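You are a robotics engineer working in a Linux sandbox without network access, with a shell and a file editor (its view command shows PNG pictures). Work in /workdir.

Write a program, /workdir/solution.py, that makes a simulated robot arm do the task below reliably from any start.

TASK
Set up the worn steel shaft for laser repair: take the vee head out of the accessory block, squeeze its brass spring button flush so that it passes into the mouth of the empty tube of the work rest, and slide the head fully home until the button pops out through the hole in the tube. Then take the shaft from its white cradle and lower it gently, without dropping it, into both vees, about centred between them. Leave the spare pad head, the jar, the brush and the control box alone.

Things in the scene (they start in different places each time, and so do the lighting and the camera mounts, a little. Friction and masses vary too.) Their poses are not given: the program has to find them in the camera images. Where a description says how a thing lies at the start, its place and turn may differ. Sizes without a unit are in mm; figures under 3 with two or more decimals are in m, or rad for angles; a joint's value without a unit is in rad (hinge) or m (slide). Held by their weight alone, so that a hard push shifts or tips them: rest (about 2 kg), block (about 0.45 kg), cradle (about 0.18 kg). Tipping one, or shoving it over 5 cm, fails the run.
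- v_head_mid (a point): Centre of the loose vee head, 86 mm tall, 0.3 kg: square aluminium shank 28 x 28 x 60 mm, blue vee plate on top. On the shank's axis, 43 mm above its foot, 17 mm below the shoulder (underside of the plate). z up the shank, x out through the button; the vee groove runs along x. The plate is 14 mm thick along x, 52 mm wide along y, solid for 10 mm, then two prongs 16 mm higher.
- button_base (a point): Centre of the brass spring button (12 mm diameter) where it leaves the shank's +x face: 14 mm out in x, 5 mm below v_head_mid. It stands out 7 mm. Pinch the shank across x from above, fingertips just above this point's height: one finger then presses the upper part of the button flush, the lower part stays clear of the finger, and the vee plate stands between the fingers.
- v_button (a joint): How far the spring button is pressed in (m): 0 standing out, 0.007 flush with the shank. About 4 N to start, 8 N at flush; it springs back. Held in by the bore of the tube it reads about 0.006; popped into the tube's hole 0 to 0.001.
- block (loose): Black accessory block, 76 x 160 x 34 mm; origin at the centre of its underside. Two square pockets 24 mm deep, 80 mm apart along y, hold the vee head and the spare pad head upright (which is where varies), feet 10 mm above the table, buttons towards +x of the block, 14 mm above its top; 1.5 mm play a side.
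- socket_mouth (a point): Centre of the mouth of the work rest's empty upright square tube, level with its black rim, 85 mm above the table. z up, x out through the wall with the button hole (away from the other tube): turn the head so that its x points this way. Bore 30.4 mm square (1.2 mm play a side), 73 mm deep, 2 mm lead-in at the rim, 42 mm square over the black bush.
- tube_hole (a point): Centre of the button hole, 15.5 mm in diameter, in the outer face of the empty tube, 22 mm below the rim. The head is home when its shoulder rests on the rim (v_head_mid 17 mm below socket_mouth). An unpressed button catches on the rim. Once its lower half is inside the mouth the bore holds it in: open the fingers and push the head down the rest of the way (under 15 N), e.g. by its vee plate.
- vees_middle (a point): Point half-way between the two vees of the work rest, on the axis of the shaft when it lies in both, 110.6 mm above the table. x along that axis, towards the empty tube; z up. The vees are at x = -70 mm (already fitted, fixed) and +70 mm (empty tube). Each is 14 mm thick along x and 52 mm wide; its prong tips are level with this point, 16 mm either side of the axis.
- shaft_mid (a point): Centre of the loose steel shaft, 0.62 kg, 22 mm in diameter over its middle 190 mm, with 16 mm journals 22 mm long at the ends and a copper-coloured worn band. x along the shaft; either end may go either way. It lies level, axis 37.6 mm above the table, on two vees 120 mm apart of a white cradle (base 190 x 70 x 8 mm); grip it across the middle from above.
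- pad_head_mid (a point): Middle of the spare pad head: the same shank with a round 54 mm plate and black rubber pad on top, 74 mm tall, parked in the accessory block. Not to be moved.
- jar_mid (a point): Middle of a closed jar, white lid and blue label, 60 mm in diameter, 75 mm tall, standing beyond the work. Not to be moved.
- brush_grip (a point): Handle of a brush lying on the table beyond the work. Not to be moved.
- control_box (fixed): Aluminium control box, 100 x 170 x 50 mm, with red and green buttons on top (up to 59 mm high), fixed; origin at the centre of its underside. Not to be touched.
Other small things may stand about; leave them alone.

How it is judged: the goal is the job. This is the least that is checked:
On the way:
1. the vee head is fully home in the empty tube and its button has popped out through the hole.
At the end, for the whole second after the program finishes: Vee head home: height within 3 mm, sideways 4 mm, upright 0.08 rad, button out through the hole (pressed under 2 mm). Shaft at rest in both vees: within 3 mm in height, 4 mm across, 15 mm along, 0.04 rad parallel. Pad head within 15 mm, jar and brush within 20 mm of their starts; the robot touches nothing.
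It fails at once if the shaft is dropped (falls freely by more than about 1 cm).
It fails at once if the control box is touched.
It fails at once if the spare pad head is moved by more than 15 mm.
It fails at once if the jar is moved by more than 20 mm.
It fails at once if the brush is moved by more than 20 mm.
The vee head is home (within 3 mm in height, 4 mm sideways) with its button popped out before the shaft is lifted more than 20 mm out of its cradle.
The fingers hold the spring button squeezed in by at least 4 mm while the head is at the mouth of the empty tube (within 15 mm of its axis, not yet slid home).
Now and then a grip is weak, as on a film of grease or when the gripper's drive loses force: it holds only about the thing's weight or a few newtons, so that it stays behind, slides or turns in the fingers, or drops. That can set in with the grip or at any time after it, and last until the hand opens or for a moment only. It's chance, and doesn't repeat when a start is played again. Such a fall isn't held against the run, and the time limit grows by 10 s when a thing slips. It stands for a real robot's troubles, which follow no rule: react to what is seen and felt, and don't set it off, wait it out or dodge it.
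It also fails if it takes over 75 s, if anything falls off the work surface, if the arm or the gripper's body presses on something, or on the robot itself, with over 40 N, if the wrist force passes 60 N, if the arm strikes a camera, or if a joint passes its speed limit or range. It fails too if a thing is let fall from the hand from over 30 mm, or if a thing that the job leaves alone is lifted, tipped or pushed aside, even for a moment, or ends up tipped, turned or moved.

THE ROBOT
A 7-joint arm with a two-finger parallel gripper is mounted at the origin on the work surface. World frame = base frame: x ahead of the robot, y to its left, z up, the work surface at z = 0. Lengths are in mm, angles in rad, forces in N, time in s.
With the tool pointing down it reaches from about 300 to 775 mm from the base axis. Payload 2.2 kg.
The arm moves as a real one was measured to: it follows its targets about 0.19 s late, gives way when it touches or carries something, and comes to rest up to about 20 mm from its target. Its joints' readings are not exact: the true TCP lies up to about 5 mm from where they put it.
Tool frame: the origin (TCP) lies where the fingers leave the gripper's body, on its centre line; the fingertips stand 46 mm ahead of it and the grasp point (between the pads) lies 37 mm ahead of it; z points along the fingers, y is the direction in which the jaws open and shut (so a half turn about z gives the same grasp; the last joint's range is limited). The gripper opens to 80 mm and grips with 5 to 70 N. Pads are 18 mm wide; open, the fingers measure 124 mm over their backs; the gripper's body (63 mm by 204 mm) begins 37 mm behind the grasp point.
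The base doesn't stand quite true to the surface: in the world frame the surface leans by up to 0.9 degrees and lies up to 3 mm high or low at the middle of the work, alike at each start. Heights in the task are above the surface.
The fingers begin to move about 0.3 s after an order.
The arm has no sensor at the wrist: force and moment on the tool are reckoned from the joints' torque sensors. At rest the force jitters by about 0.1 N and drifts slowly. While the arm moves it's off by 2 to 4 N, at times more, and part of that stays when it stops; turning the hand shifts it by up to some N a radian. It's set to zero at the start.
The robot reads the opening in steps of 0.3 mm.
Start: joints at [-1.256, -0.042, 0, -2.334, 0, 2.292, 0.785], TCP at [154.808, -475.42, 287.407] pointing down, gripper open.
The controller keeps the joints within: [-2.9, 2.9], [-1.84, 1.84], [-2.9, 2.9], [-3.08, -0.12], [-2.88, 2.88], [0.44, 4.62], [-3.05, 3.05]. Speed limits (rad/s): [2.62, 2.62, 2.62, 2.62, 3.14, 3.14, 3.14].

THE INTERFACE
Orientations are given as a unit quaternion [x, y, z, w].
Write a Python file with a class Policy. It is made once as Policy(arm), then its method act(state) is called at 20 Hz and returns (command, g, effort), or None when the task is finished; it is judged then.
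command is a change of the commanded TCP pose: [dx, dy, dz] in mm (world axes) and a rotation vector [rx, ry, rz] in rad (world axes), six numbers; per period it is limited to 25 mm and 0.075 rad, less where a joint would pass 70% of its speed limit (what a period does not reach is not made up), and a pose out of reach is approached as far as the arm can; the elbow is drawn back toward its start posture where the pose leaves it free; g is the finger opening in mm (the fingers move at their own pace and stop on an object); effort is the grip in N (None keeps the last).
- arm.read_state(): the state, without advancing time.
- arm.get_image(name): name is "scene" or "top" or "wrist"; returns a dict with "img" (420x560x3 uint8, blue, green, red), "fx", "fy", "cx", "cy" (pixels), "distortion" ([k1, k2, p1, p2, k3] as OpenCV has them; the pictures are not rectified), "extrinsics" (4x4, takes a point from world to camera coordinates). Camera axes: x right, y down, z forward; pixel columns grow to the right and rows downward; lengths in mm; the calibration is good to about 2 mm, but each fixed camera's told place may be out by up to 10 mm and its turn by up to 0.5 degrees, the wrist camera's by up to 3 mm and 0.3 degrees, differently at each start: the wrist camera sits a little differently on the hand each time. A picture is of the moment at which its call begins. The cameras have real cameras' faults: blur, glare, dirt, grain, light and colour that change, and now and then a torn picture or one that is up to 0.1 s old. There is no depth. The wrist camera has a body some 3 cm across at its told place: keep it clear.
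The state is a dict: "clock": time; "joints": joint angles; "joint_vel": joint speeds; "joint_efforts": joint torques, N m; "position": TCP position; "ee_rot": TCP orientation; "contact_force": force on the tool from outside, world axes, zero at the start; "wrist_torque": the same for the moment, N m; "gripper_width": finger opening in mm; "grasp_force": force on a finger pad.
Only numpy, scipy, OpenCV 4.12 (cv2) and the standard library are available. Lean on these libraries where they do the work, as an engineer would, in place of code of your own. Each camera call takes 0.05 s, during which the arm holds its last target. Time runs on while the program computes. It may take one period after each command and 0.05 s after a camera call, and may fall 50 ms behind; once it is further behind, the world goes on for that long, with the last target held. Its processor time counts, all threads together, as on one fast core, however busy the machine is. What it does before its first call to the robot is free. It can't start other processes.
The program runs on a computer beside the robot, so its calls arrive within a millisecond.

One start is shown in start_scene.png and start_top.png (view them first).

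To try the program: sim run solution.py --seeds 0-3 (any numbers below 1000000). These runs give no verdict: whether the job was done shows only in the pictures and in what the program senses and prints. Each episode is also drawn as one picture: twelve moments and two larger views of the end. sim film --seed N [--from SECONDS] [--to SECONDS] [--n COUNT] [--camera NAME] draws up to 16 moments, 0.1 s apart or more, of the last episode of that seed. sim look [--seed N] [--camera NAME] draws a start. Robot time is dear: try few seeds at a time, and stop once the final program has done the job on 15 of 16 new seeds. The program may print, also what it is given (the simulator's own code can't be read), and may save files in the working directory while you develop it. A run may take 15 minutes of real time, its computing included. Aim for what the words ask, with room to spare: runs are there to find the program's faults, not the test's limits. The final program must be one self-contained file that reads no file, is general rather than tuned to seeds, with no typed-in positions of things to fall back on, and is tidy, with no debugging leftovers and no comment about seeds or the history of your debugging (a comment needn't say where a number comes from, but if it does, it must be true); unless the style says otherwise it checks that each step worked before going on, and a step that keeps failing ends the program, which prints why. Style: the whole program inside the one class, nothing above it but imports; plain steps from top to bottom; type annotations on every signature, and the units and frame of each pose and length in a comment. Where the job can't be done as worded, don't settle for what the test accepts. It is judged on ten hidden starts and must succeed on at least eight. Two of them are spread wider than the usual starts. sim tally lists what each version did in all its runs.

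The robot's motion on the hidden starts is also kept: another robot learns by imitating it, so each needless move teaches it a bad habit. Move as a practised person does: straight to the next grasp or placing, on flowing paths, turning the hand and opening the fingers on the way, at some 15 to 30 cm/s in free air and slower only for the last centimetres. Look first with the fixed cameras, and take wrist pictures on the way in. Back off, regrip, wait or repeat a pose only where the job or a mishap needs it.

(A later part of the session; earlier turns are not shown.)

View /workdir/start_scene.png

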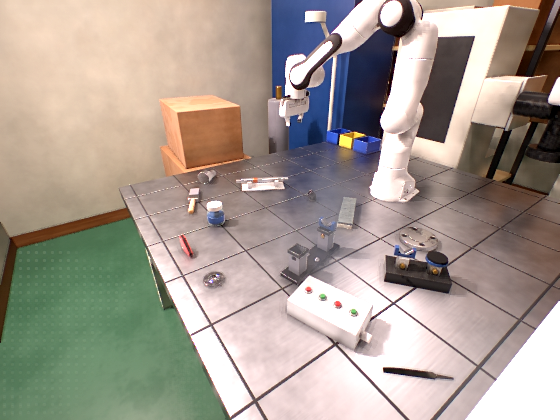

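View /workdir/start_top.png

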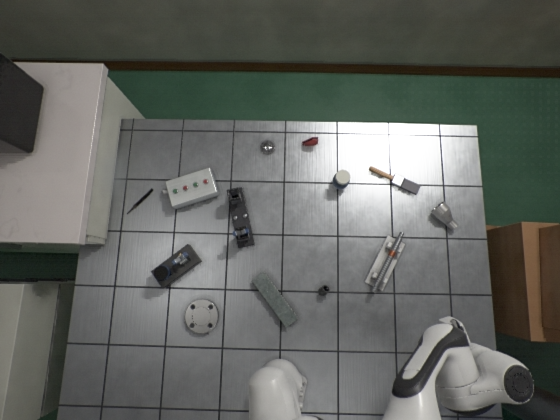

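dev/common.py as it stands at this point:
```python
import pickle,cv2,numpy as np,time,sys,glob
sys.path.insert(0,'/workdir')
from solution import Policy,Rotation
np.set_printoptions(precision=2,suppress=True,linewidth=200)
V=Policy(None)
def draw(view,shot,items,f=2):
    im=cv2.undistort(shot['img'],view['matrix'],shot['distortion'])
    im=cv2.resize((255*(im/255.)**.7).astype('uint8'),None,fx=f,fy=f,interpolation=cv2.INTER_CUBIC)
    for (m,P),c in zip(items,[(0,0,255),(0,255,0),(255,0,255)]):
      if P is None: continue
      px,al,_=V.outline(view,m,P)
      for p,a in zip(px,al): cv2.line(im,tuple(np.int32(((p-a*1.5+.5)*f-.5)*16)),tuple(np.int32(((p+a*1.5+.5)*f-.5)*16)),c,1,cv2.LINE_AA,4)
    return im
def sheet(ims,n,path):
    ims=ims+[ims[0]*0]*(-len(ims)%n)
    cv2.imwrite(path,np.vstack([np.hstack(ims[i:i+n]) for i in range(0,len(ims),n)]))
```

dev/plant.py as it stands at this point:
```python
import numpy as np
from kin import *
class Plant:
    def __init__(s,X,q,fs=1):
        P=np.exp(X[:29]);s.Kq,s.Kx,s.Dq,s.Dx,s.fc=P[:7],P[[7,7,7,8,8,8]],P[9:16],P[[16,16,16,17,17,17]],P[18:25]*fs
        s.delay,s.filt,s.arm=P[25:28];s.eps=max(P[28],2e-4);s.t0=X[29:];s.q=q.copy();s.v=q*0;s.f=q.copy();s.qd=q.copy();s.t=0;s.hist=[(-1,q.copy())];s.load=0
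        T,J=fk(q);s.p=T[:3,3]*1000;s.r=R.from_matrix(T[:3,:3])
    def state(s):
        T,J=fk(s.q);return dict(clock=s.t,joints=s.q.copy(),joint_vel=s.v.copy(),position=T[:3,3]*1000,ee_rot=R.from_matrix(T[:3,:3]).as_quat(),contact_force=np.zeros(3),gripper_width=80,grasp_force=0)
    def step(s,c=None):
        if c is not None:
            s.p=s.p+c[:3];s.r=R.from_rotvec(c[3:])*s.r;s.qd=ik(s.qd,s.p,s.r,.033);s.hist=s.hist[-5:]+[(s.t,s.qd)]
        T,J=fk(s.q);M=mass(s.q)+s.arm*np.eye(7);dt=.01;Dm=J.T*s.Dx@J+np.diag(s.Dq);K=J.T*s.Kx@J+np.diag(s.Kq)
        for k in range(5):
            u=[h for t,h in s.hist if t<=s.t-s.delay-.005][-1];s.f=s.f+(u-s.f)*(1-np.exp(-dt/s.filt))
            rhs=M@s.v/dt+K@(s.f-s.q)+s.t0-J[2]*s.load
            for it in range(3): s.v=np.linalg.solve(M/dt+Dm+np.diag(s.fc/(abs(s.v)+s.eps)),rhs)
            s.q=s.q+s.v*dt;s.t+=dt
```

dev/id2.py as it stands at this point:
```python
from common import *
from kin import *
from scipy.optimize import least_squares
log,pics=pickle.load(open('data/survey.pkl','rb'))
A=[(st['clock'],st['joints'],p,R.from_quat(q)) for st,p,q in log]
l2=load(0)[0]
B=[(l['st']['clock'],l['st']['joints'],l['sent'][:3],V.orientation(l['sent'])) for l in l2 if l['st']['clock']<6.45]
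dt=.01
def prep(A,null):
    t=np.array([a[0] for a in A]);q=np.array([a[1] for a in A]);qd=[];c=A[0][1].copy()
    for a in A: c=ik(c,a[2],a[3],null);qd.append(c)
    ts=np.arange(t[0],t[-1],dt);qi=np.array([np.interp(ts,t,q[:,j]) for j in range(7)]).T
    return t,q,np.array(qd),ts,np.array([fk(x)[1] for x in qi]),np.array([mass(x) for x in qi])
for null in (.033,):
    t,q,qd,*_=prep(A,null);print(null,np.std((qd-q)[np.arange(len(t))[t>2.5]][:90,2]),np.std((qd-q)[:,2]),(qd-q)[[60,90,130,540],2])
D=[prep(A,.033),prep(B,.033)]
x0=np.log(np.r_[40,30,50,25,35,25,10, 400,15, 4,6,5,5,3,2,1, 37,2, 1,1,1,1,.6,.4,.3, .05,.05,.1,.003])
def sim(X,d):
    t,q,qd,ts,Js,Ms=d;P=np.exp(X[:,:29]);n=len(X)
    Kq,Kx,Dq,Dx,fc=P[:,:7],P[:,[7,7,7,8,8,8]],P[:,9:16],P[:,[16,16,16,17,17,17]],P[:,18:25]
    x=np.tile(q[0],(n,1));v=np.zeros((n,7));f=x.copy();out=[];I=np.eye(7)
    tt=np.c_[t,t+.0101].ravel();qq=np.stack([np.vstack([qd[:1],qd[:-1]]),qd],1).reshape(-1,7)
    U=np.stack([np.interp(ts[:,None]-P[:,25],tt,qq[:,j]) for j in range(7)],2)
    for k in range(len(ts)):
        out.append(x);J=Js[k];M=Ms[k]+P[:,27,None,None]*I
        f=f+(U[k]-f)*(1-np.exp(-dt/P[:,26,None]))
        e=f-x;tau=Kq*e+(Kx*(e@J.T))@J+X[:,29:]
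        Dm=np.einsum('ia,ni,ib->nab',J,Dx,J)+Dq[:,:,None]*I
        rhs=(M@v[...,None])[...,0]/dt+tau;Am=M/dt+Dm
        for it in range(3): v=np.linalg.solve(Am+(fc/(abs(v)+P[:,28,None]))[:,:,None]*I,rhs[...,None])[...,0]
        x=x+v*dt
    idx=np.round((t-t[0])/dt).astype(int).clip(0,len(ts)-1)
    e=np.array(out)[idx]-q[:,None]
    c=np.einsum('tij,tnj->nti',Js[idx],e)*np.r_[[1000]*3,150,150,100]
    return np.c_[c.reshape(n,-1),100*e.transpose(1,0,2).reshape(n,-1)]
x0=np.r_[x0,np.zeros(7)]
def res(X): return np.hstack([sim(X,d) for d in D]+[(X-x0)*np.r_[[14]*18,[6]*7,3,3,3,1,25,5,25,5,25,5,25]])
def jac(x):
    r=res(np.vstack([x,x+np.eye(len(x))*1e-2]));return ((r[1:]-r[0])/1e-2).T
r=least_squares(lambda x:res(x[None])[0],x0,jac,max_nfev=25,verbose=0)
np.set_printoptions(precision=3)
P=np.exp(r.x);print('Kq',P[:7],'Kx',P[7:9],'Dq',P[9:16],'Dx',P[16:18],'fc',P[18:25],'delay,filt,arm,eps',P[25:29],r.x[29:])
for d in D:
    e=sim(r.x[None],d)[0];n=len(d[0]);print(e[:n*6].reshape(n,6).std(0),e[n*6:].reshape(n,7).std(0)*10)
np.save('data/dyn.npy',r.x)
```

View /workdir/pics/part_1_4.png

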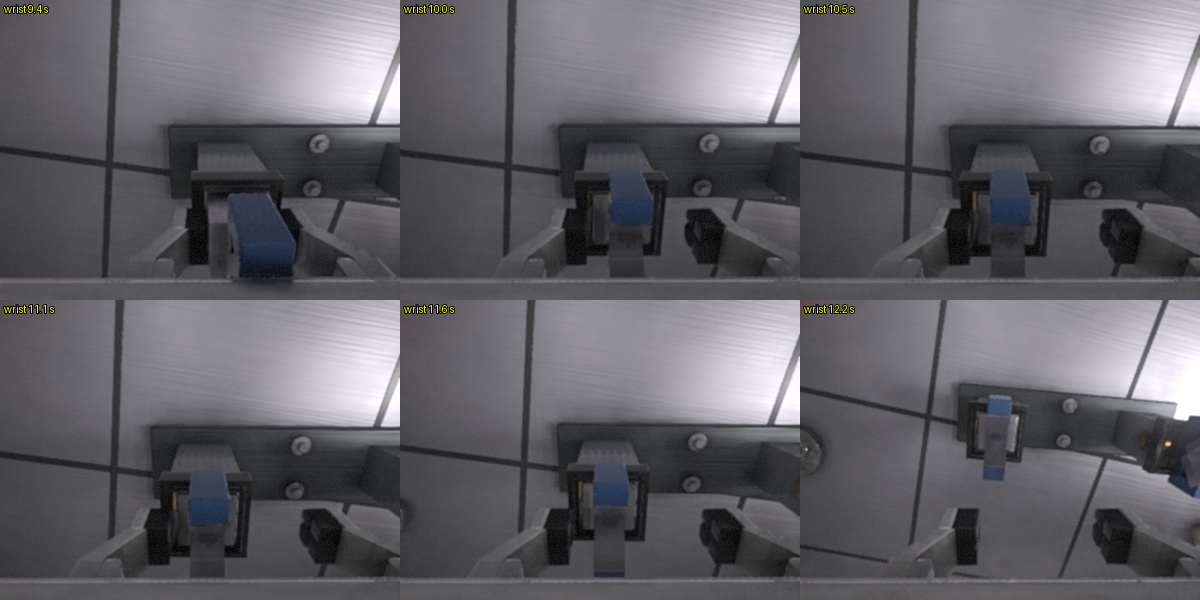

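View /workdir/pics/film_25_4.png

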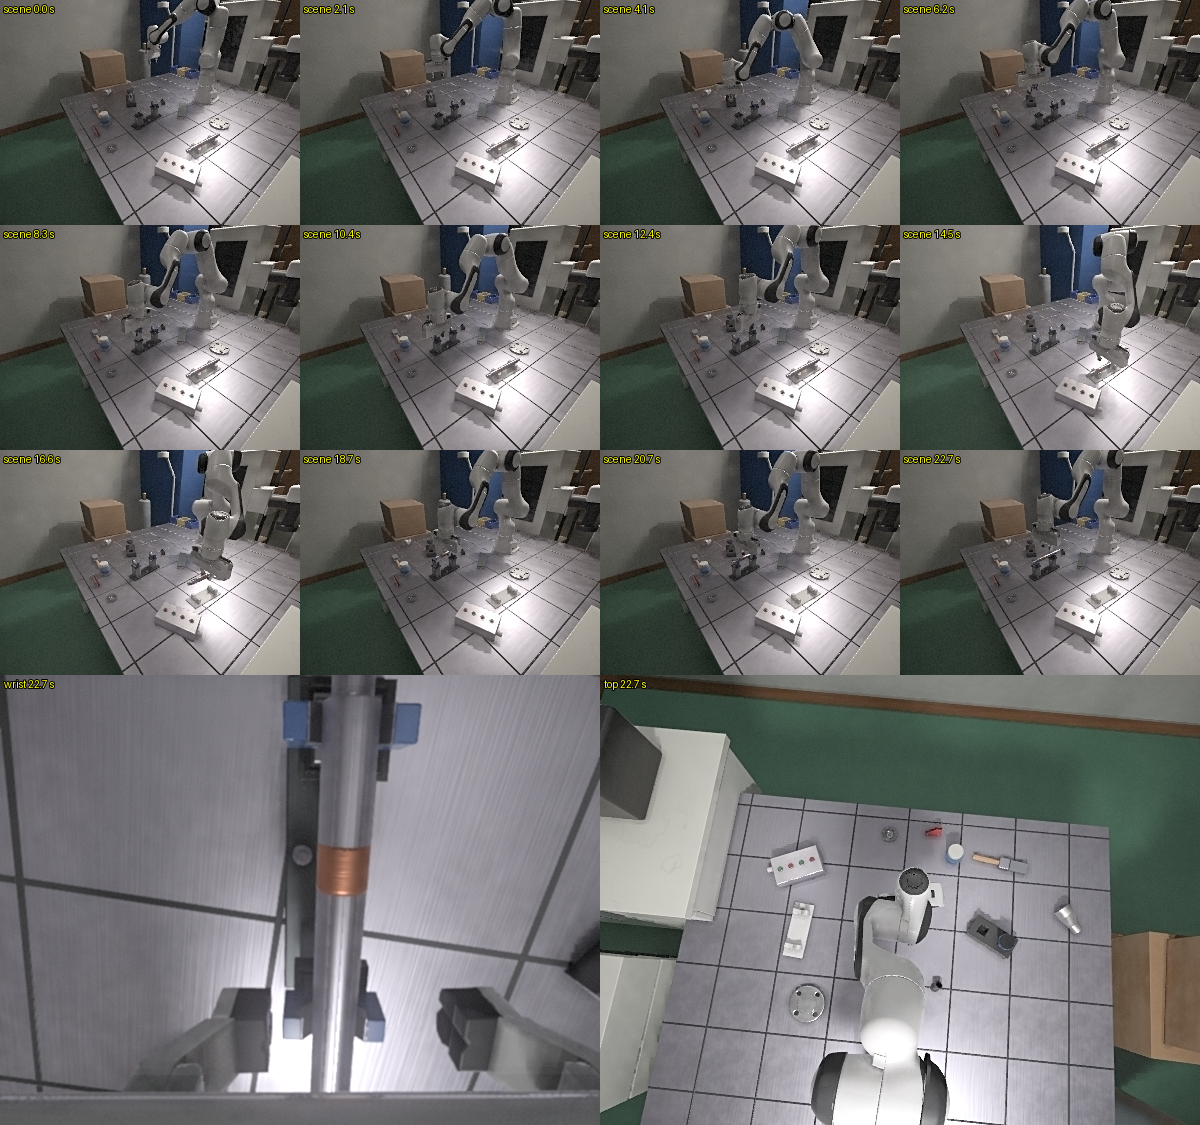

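```bash
cd /workdir; export OMP_NUM_THREADS=1 OPENBLAS_NUM_THREADS=1
python3 - <<'E'
s=open('dev/id2.py').read()
a=s.index("for null in");b=s.index("x0=np.log")
s=s[:a]+'''D=[prep(A[:330],.033),prep(B,.033)]
for k in (1,2,3,4,6):
    L=load(k)[0];C=[(l['st']['clock'],l['st']['joints'],l['sent'][:3],V.orientation(l['sent'])) for l in L]
    t,q,qd,ts,Js,Ms=prep(C,.033)
    def cut(t0,t1):
        m=(t>=t0)&(t<=t1);t0=t[m][0];n=(ts>=t0-1e-6)&(ts<=t1);return t[m],q[m],qd[m],ts[n],Js[n],Ms[n]
    ph=lambda p:[l['st']['clock'] for l in L if l['ph'].startswith(p)]
    D.append(cut(0,ph('pick_head/press')[0]+.4))
    if k in (1,2,4): D.append(cut(ph('pick_shaft/rise')[0]+.15,ph('pick_shaft/close')[0]+.3))
'''+s[b:]
s=s.replace("'data/dyn.npy'","'data/dynC.npy'").replace("max_nfev=25","max_nfev=14")
open('dev/id3.py','w').write(s)
E
time python3 dev/id3.py
```

```text
Kq [17.085 35.505 23.487 18.761 43.42  33.655  9.306] Kx [378.255  17.257] Dq [4.603 7.264 3.151 4.481 2.96  3.023 0.999] Dx [34.399  2.33 ] fc [0.307 1.142 0.378 0.872 1.255 0.961 0.498] delay,filt,arm,eps [0.049 0.048 0.025 0.   ] [ 0.503  1.057 -0.777 -0.692  0.309  0.188 -0.127]
[0.416 0.569 0.352 0.498 0.429 0.244] [7.346 1.355 7.723 2.266 6.055 3.82  4.655]
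[0.602 0.585 0.22  0.503 0.387 0.395] [15.708  0.835 15.476  1.177 15.407  2.235  9.669]
[0.594 0.5   0.172 0.416 0.321 0.143] [5.235 1.214 5.812 1.615 3.71  2.579 2.477]
[0.698 0.939 0.508 0.74  0.278 0.299] [12.185  2.896 10.708  2.82  16.412  2.328 13.141]
[0.482 0.474 0.298 0.444 0.452 0.084] [5.841 1.311 5.724 2.199 5.16  3.839 3.783]
[0.697 1.069 0.511 0.65  0.311 0.182] [13.365  3.031 12.652  2.541 13.579  2.805 11.157]
[0.435 0.52  0.412 0.362 0.492 0.148] [4.807 1.092 4.735 1.727 4.766 1.572 2.856]
[0.492 0.496 0.323 0.429 0.423 0.093] [5.983 1.095 5.857 2.002 5.313 3.067 3.69 ]
[0.789 0.931 0.556 0.549 0.373 0.159] [15.307  3.589 14.185  3.239 15.824  2.349 12.666]
[0.857 1.864 0.813 0.84  0.434 0.285] [23.569  6.441 19.373  2.591 12.598  5.263  9.987]

real	0m32.598s
user	0m30.854s
sys	0m0.848s
```

```bash
cd /workdir; export OMP_NUM_THREADS=1 OPENBLAS_NUM_THREADS=1
cat > dev/ctl2.py <<'E'
from common import *
from plant import *
X=np.load('data/dynC.npy');XB=np.load('data/dyn.npy');P=np.exp(X)
class C(Policy):
    G=dict(L=.11,kp=.2,ki=2,ke=3,v0=.006,fs=.85,m=1,null=0,old=0,fade=1e9,d=1,most=3)
    def __init__(s): s.opening=s.effort=0
    def command(s):
        G=s.G;now=s.state['clock'];q=s.state['joints'];S=np.r_[[1000.]*3,1,1,1];P=np.exp(XB if G['old'] else X)
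        error=s.miss(s.reference(now-G['L']))
        a,b,c=(s.reference(now+d) for d in (-.05,0,.05));sp=np.linalg.norm((c-a)[:3])/.1
        most=np.r_[[G['most']]*3,.01,.01,.01]
        s.bias=s.bias+G['ki']/(1+(sp/G['fade'])**2)*min(now-s.last_command,.1)*np.clip(error,-most,most);s.last_command=now
        J=s.jacobian();Ji=np.linalg.pinv(J)
        v=Ji@((c-a)/.1/S);acc=Ji@((a+c-2*b)/.05**2/S)
        N=np.eye(7)-Ji@J
        drift=-.5*q[2]*N[2] if G['null']==1 else N@s.state['joint_vel'] if G['null']==2 else 0
        want=v+drift+G['ke']*Ji@(error/S)
        M=np.diag([0.55, 0.75, 0.1, 0, 0.03, 0.03, 0.03]) + 4.0 * J[:3].T @ J[:3]
        tau=G['d']*(np.diag(P[9:16])+J.T*P[[16,16,16,17,17,17]]@J)@v+G['m']*M@acc+G['fs']*P[18:25]*np.tanh(want/G['v0'])-X[29:]*[0,1,0,1,0,1,0]+J[2]*s.load
        off=J@np.linalg.solve(np.diag(P[:7])+J.T*P[[7,7,7,8,8,8]]@J,tau)*S
        change=b+off+s.bias+G['kp']*error-s.sent
        change /= max(1.0, np.linalg.norm(change[:3]) / 24, np.linalg.norm(change[3:]) / 0.073)
        turn = s.orientation(s.sent + change) * s.orientation(s.sent).inv()
        s.sent = s.sent + change
        return np.r_[change[:3], turn.as_rotvec()]
def trial(G,seed):
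    rg=np.random.default_rng(seed)
    pl=Plant((X,X,XB)[seed%3],Q0,rg.uniform(.85,1.15,7));c=C();c.G=C.G|G
    for i in range(10):pl.step()
    c.state=pl.state();c.start_motion();c.sent=c.place_of(fk(Q0)[0]*[1,1,1,1000],c.sent[5]);E={k:[] for k in range(5)}
    def go(T,cam=False,rec=0):
        t=pl.t+T
        while pl.t<t:
            if cam: pl.step()
            c.state=pl.state();u=c.command();pl.step(u)
            E[rec].append(c.miss(c.reference(c.state['clock']-c.G['L']))[:3])
    for k,(p,z) in enumerate((((rg.uniform(380,600),rg.uniform(-400,200)),110),((rg.uniform(520,700),rg.uniform(-100,150)),183))):
        g=np.r_[p,225,0,0,rg.uniform(-1.4,-.8)];c.stroke(g);go(c.finish_time()-pl.t-.35);g[2]=(225+z)/2+10;c.stroke(g,120,.4);go(.1,True)
        g=g+np.r_[rg.normal(0,7,2),0,0,0,rg.normal(0,.03)];c.stroke(g,ramp=.25);go(.2,True);g[2]=z;c.stroke(g,130,.4);go(.2,True)
        g=g+np.r_[rg.normal(0,.4,2),0,0,0,0];c.stroke(g,ramp=.15);go((225-z)/260+.0,True)
        go(.2,True,1)
        if seed%2: go(1.2,True,2)
        g=g-[0,0,30,0,0,0];c.stroke(g,30,.2);go(.2,False,1);go(.5,False,3);go(1.1,False,1)
        pl.load=c.load=3;c.stroke(np.r_[c.end()[:2],225,c.end()[3:]],220,.45);go(.45,False,4)
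    f=lambda k,i:np.sqrt((np.array(E[k])[:,i]**2).sum(1).mean()) if E[k] else np.nan
    return f(0,[0,1,2]),f(1,[0,1]),f(1,[2]),f(2,[0,1]),f(3,[0,1]),np.hypot(*np.array(E[3])[:,:2].T).max(),f(4,[0,1])
def ev(G): return np.nanmean([trial(G,s) for s in range(12)],0)
if __name__=='__main__':
    from multiprocessing import Pool
    Gs=eval(sys.argv[1]);print('travel, near xy, near z, dwell, entry, entry max, lift')
    for G,r in zip(Gs,Pool(4).map(ev,Gs)): print(r,G)
E
time python3 dev/ctl2.py "[dict(old=1),{},dict(null=1),dict(null=2)]+[dict(null=2)|g for g in [dict(fade=50),dict(fade=100),dict(L=.13),dict(L=.15),dict(ke=1.5),dict(ke=5),dict(kp=0),dict(kp=.5),dict(ki=1),dict(ki=3),dict(m=.7),dict(m=1.2),dict(fs=1),dict(fs=.7),dict(most=1),dict(v0=.012,ke=6)]]"
```

```text
travel, near xy, near z, dwell, entry, entry max, lift
[2.5  0.77 0.85 0.75 0.83 1.39 2.14] {'old': 1}
[3.14 0.75 1.25 0.83 0.82 1.37 1.54] {}
[3.15 0.51 1.25 0.8  0.68 1.17 1.4 ] {'null': 1}
[3.13 0.5  1.24 0.79 0.66 1.08 1.43] {'null': 2}
[4.07 0.51 0.83 0.61 0.59 0.98 1.48] {'null': 2, 'fade': 50}
[3.81 0.5  1.03 0.76 0.64 1.04 1.49] {'null': 2, 'fade': 100}
[2.28 0.46 0.75 0.6  0.54 0.95 1.44] {'null': 2, 'L': 0.13}
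[3.73 0.54 0.58 0.46 0.55 0.96 1.44] {'null': 2, 'L': 0.15}
[3.13 0.52 1.29 0.82 0.74 1.19 1.5 ] {'null': 2, 'ke': 1.5}
[3.13 0.53 1.25 0.84 0.67 1.1  1.42] {'null': 2, 'ke': 5}
[3.52 0.57 1.34 0.8  0.69 1.16 1.47] {'null': 2, 'kp': 0}
[2.79 0.52 1.28 0.91 0.69 1.21 1.43] {'null': 2, 'kp': 0.5}
[3.32 0.65 1.16 0.9  0.62 0.98 1.48] {'null': 2, 'ki': 1}
[3.09 0.52 1.31 0.77 0.78 1.29 1.47] {'null': 2, 'ki': 3}
[3.76 0.54 1.66 0.94 0.77 1.22 1.34] {'null': 2, 'm': 0.7}
[3.07 0.53 0.94 0.72 0.6  1.1  1.47] {'null': 2, 'm': 1.2}
[2.83 0.5  1.18 0.63 0.56 0.95 0.96] {'null': 2, 'fs': 1}
[3.57 0.62 1.32 0.88 0.72 1.2  2.01] {'null': 2, 'fs': 0.7}
[3.3  0.57 1.21 0.71 0.62 1.07 1.44] {'null': 2, 'most': 1}
[3.13 0.58 1.25 0.87 0.68 1.11 1.62] {'null': 2, 'v0': 0.012, 'ke': 6}

real	1m21.029s
user	4m20.519s
sys	0m0.154s
```

```bash
cd /workdir; export OMP_NUM_THREADS=1 OPENBLAS_NUM_THREADS=1
python3 dev/ctl2.py "[dict(null=1,L=.135,fs=.95,m=1.15)|g for g in [{},dict(null=2),dict(most=1.5),dict(ki=1.5),dict(ke=2),dict(kp=.4),dict(fs=1.05),dict(fade=100)]]"
cat > dev/t7.py <<'E'
from common import *
D=[pickle.load(open(f'data/start_{k}.pkl','rb')) for k in range(16)]
def brass(v,P):
    pts=np.array([[[s*x,y,z] for x in (17,20) for y in (-3,3,77,83) for z in (-1,)] for s in (1,-1)],float)
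    r=V.sample(v['colour'],V.project(v,pts@P[:3,:3].T+P[:3,3]))[...,1].mean(1)
    return (r[0]-r[1])*np.sign(P[0,0])
for k,d in enumerate(D):
    top,sc=V.prepare('top',d['top'],None),V.prepare('scene',d['scene'],None)
    b,r=V.find_block_and_rest(top,sc);b2=V.search(sc,'block',b,26,[0.],.5)[1]
    print(k,'%.2f %.2f'%(brass(top,b),brass(sc,b2)))
for k in range(1,8):
    log,shots,looks=load(k);o=[]
    for i,n,g,r,s,h in looks:
        if n=='block' and r is not None:
            t,c,shot,tool,sh=shots[i];V.camera_shift=sh;o.append(brass(V.prepare(c,shot,tool),r))
    print(np.array(o))
E
python3 dev/t7.py
```

```text
travel, near xy, near z, dwell, entry, entry max, lift
[2.8  0.48 0.56 0.47 0.55 0.92 1.1 ] {'null': 1, 'L': 0.135, 'fs': 0.95, 'm': 1.15}
[2.79 0.46 0.57 0.46 0.56 0.92 1.15] {'null': 2, 'L': 0.135, 'fs': 0.95, 'm': 1.15}
[2.86 0.51 0.58 0.43 0.53 0.89 1.09] {'null': 1, 'L': 0.135, 'fs': 0.95, 'm': 1.15, 'most': 1.5}
[2.85 0.5  0.57 0.42 0.52 0.86 1.09] {'null': 1, 'L': 0.135, 'fs': 0.95, 'm': 1.15, 'ki': 1.5}
[2.81 0.49 0.58 0.48 0.58 0.99 1.09] {'null': 1, 'L': 0.135, 'fs': 0.95, 'm': 1.15, 'ke': 2}
[2.6  0.5  0.62 0.48 0.56 1.01 1.11] {'null': 1, 'L': 0.135, 'fs': 0.95, 'm': 1.15, 'kp': 0.4}
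[2.89 0.51 0.57 0.48 0.6  1.08 0.86] {'null': 1, 'L': 0.135, 'fs': 1.05, 'm': 1.15}
[3.06 0.47 0.56 0.45 0.53 0.92 1.1 ] {'null': 1, 'L': 0.135, 'fs': 0.95, 'm': 1.15, 'fade': 100}
0 0.05 0.49
1 0.04 0.49
2 0.11 0.53
3 0.07 0.26
4 0.10 0.37
5 0.05 0.80
6 0.08 0.41
7 0.06 0.52
8 0.04 0.65
9 0.12 0.38
10 0.03 0.53
11 0.01 0.65
12 0.08 0.38
13 0.07 0.57
14 0.06 0.61
15 0.08 0.77
[0.04 0.09 0.14 0.15 0.14 0.14 0.1  0.16 0.26 0.31 0.32]
[0.13 0.09 0.16 0.16 0.02 0.05 0.06 0.07 0.14 0.14 0.13]
[0.24 0.22 0.19 0.18 0.19 0.15 0.17 0.2  0.37 0.33 0.32]
[0.24 0.18 0.16 0.15 0.18 0.19 0.28 0.43 0.71 0.52 0.52]
[0.09 0.11 0.12 0.16 0.14 0.11 0.15 0.16 0.31 0.45 0.51]
[ 0.25  0.22  0.22  0.23  0.22  0.23  0.22  0.21  0.15 -0.02 -0.29]
[0.11 0.14 0.18 0.16 0.16 0.14 0.17 0.28 0.35 0.38 0.38 0.36 0.32 0.3  0.29 0.32 0.37]
```

```bash
cd /workdir; export OMP_NUM_THREADS=1 OPENBLAS_NUM_THREADS=1
cat > dev/t8.py <<'E'
from common import *
for name in ('head','shaft'):
 for k in range(1,8):
    log,shots,looks=load(k);L=[l for l in looks if l[1]==name and l[5]]
    for i,n,g,r,s,h in L[-4::3]:
        t,c,shot,tool,sh=shots[i];V.camera_shift=sh;v=V.in_tool_frame(V.prepare(c,shot,tool));out=[]
        g=L[0][2];t0=time.process_time()
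        for dz in (0,3,6,9):
          for dx in (-3,0,3):
            P=g.copy();P[2,3]+=dz;P[0,3]+=dx
            s,P=V.refine(v,name,P,(3,.3,3,.002,.03,.002),(5,3,1.5));s,P=V.refine(v,name,P,(3,.3,3,.002,.03,.002),(1.5,1,1))
            out.append((s,P))
        s,P=max(out,key=lambda a:a[0])
        print(name,k,'%.2f'%s,(P-g)[:3,3],'pitch %.1f'%np.degrees(Rotation.from_matrix(P[:3,:3]@g[:3,:3].T).as_rotvec()[1]),np.array([o[1][2,3]-g[2,3] for o in out]).round(0),np.array([o[0] for o in out]))
E
python3 dev/t8.py
```

```text
head 1 0.53 [-1.04  0.14  1.66] pitch -0.0 [ 1.  1.  2.  1.  2.  5.  2.  4. 12.  4. 12. 14.] [0.5  0.52 0.51 0.51 0.52 0.26 0.53 0.35 0.32 0.39 0.35 0.31]
head 1 0.53 [-1.18  0.28  1.85] pitch -0.0 [ 1.  1.  2.  2.  2.  2.  2.  6. 11.  4. 12. 13.] [0.49 0.5  0.36 0.49 0.53 0.28 0.53 0.32 0.34 0.41 0.41 0.33]
head 2 0.63 [-1.22  0.72  3.1 ] pitch -0.4 [-0.  1.  2.  2.  3.  6.  3.  3. 10.  3. 11. 13.] [0.53 0.61 0.59 0.62 0.63 0.36 0.62 0.63 0.28 0.63 0.31 0.33]
head 2 0.62 [-0.89  0.59  2.49] pitch -0.6 [ 0.  1.  3.  2.  3.  5.  2.  5. 11.  3. 11. 13.] [0.52 0.61 0.53 0.61 0.62 0.41 0.62 0.45 0.31 0.6  0.35 0.35]
head 3 0.52 [-2.15  0.24  5.34] pitch 1.6 [ 0.  3.  4.  3.  5.  6.  5.  5. 13.  7. 12. 13.] [0.44 0.47 0.45 0.47 0.52 0.39 0.52 0.41 0.41 0.5  0.39 0.41]
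head 3 0.51 [-2.28  0.22  5.13] pitch 1.2 [ 0.  2.  4.  3.  5.  7.  5.  6. 12.  7. 13. 13.] [0.45 0.47 0.44 0.48 0.51 0.41 0.51 0.4  0.41 0.44 0.4  0.4 ]
head 4 0.63 [-1.09  0.53  1.88] pitch -0.5 [ 1.  2.  1.  2.  2.  5.  2.  5. 10.  4. 11. 14.] [0.58 0.62 0.58 0.63 0.62 0.29 0.61 0.39 0.31 0.43 0.32 0.29]
head 4 0.63 [-0.98  0.47  1.67] pitch -0.5 [ 2.  2.  1.  2.  2.  6.  2.  5. 11.  3. 10. 13.] [0.63 0.6  0.55 0.61 0.6  0.29 0.59 0.38 0.32 0.46 0.3  0.27]
head 5 0.54 [-1.77  0.12  0.99] pitch 0.5 [-0. -0.  1.  1.  4.  4.  5.  7.  7.  7. 11. 12.] [0.54 0.52 0.38 0.54 0.39 0.26 0.42 0.33 0.24 0.33 0.33 0.23]
head 5 0.56 [-1.78  0.14  1.06] pitch 0.4 [-1. -0. -1.  1.  3.  3.  4.  7.  7.  6. 12. 11.] [0.52 0.54 0.32 0.56 0.4  0.28 0.42 0.33 0.27 0.35 0.34 0.3 ]
head 6 0.56 [-0.04  0.74  1.08] pitch -0.8 [-1. -0.  2.  0.  1.  4.  1.  5.  8.  5.  8. 12.] [0.48 0.47 0.44 0.47 0.56 0.39 0.55 0.46 0.34 0.46 0.37 0.34]
head 6 0.54 [-0.04  0.73  1.09] pitch -0.8 [-1. -0.  2. -0.  1.  4.  1.  6.  8.  5.  9. 12.] [0.46 0.46 0.46 0.46 0.54 0.39 0.54 0.42 0.37 0.44 0.37 0.32]
head 7 0.63 [-2.14  0.46  2.6 ] pitch -0.5 [-1.  3. -0.  3.  3.  4.  3.  8.  6.  8. 10.  9.] [0.5  0.63 0.34 0.63 0.62 0.32 0.62 0.38 0.28 0.37 0.34 0.26]
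head 7 0.64 [-2.28  0.58  2.87] pitch -0.4 [ 2.  3.  2.  3.  3.  3.  3.  7.  8.  6. 11.  9.] [0.58 0.64 0.35 0.63 0.64 0.32 0.63 0.34 0.26 0.4  0.32 0.29]
shaft 1 0.60 [ 1.16  0.08 -1.53] pitch 1.7 [-2. -1. -3. -2. -2. -2. -1.  5.  5.  7. 12. 10.] [0.59 0.6  0.44 0.6  0.6  0.45 0.53 0.33 0.23 0.33 0.23 0.21]
shaft 1 0.62 [ 1.12  0.07 -1.61] pitch 1.5 [-2. -2. -2. -2. -2. -2. -2.  4.  8.  6. 10. 11.] [0.61 0.61 0.54 0.61 0.62 0.48 0.57 0.36 0.3  0.36 0.26 0.29]
shaft 2 0.58 [ 0.86 -0.42 -1.44] pitch 1.1 [-1. -2. -2. -2. -2. -1. -1. -1. -1.  9. 11.  9.] [0.57 0.57 0.46 0.57 0.57 0.41 0.56 0.58 0.41 0.26 0.23 0.21]
shaft 2 0.61 [ 0.43 -0.17 -1.26] pitch 0.3 [-1. -1. -2. -1. -1. -2. -1. -1. -2.  8. 12. 10.] [0.61 0.61 0.49 0.61 0.61 0.45 0.61 0.61 0.45 0.27 0.25 0.26]
shaft 4 0.51 [ 0.59 -0.02 -1.55] pitch 0.6 [-2. -2. -2. -2. -2. -2.  5.  9. 10.  8. 10. 10.] [0.5  0.5  0.39 0.51 0.5  0.43 0.28 0.25 0.27 0.27 0.26 0.28]
shaft 4 0.52 [ 0.81 -0.15 -1.88] pitch 0.7 [-2. -2. -2. -2. -2. -2.  5.  9. 10.  8. 10. 10.] [0.51 0.51 0.42 0.51 0.52 0.44 0.31 0.29 0.29 0.3  0.28 0.3 ]
shaft 5 0.58 [ 0.43  0.4  -2.1 ] pitch 0.2 [-2. -2. -3. -2. -2. -3.  2. 10. 10. 10. 11. 11.] [0.58 0.58 0.44 0.58 0.57 0.45 0.22 0.25 0.26 0.25 0.28 0.27]
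shaft 5 0.62 [ 0.72  0.15 -2.58] pitch 0.4 [-2. -3. -3. -2. -2. -3. -1.  8.  9.  3. 14. 15.] [0.61 0.62 0.48 0.61 0.61 0.52 0.52 0.34 0.29 0.4  0.32 0.31]
shaft 7 0.51 [0.95 0.07 3.55] pitch 1.2 [2. 3. 4. 2. 4. 4. 4. 4. 2. 4. 4. 6.] [0.42 0.51 0.5  0.41 0.51 0.5  0.5  0.5  0.38 0.5  0.51 0.3 ]
shaft 7 0.49 [0.31 0.22 3.85] pitch -0.0 [2. 3. 3. 2. 3. 4. 4. 3. 3. 4. 4. 5.] [0.39 0.47 0.48 0.37 0.48 0.49 0.49 0.49 0.35 0.49 0.49 0.31]
```

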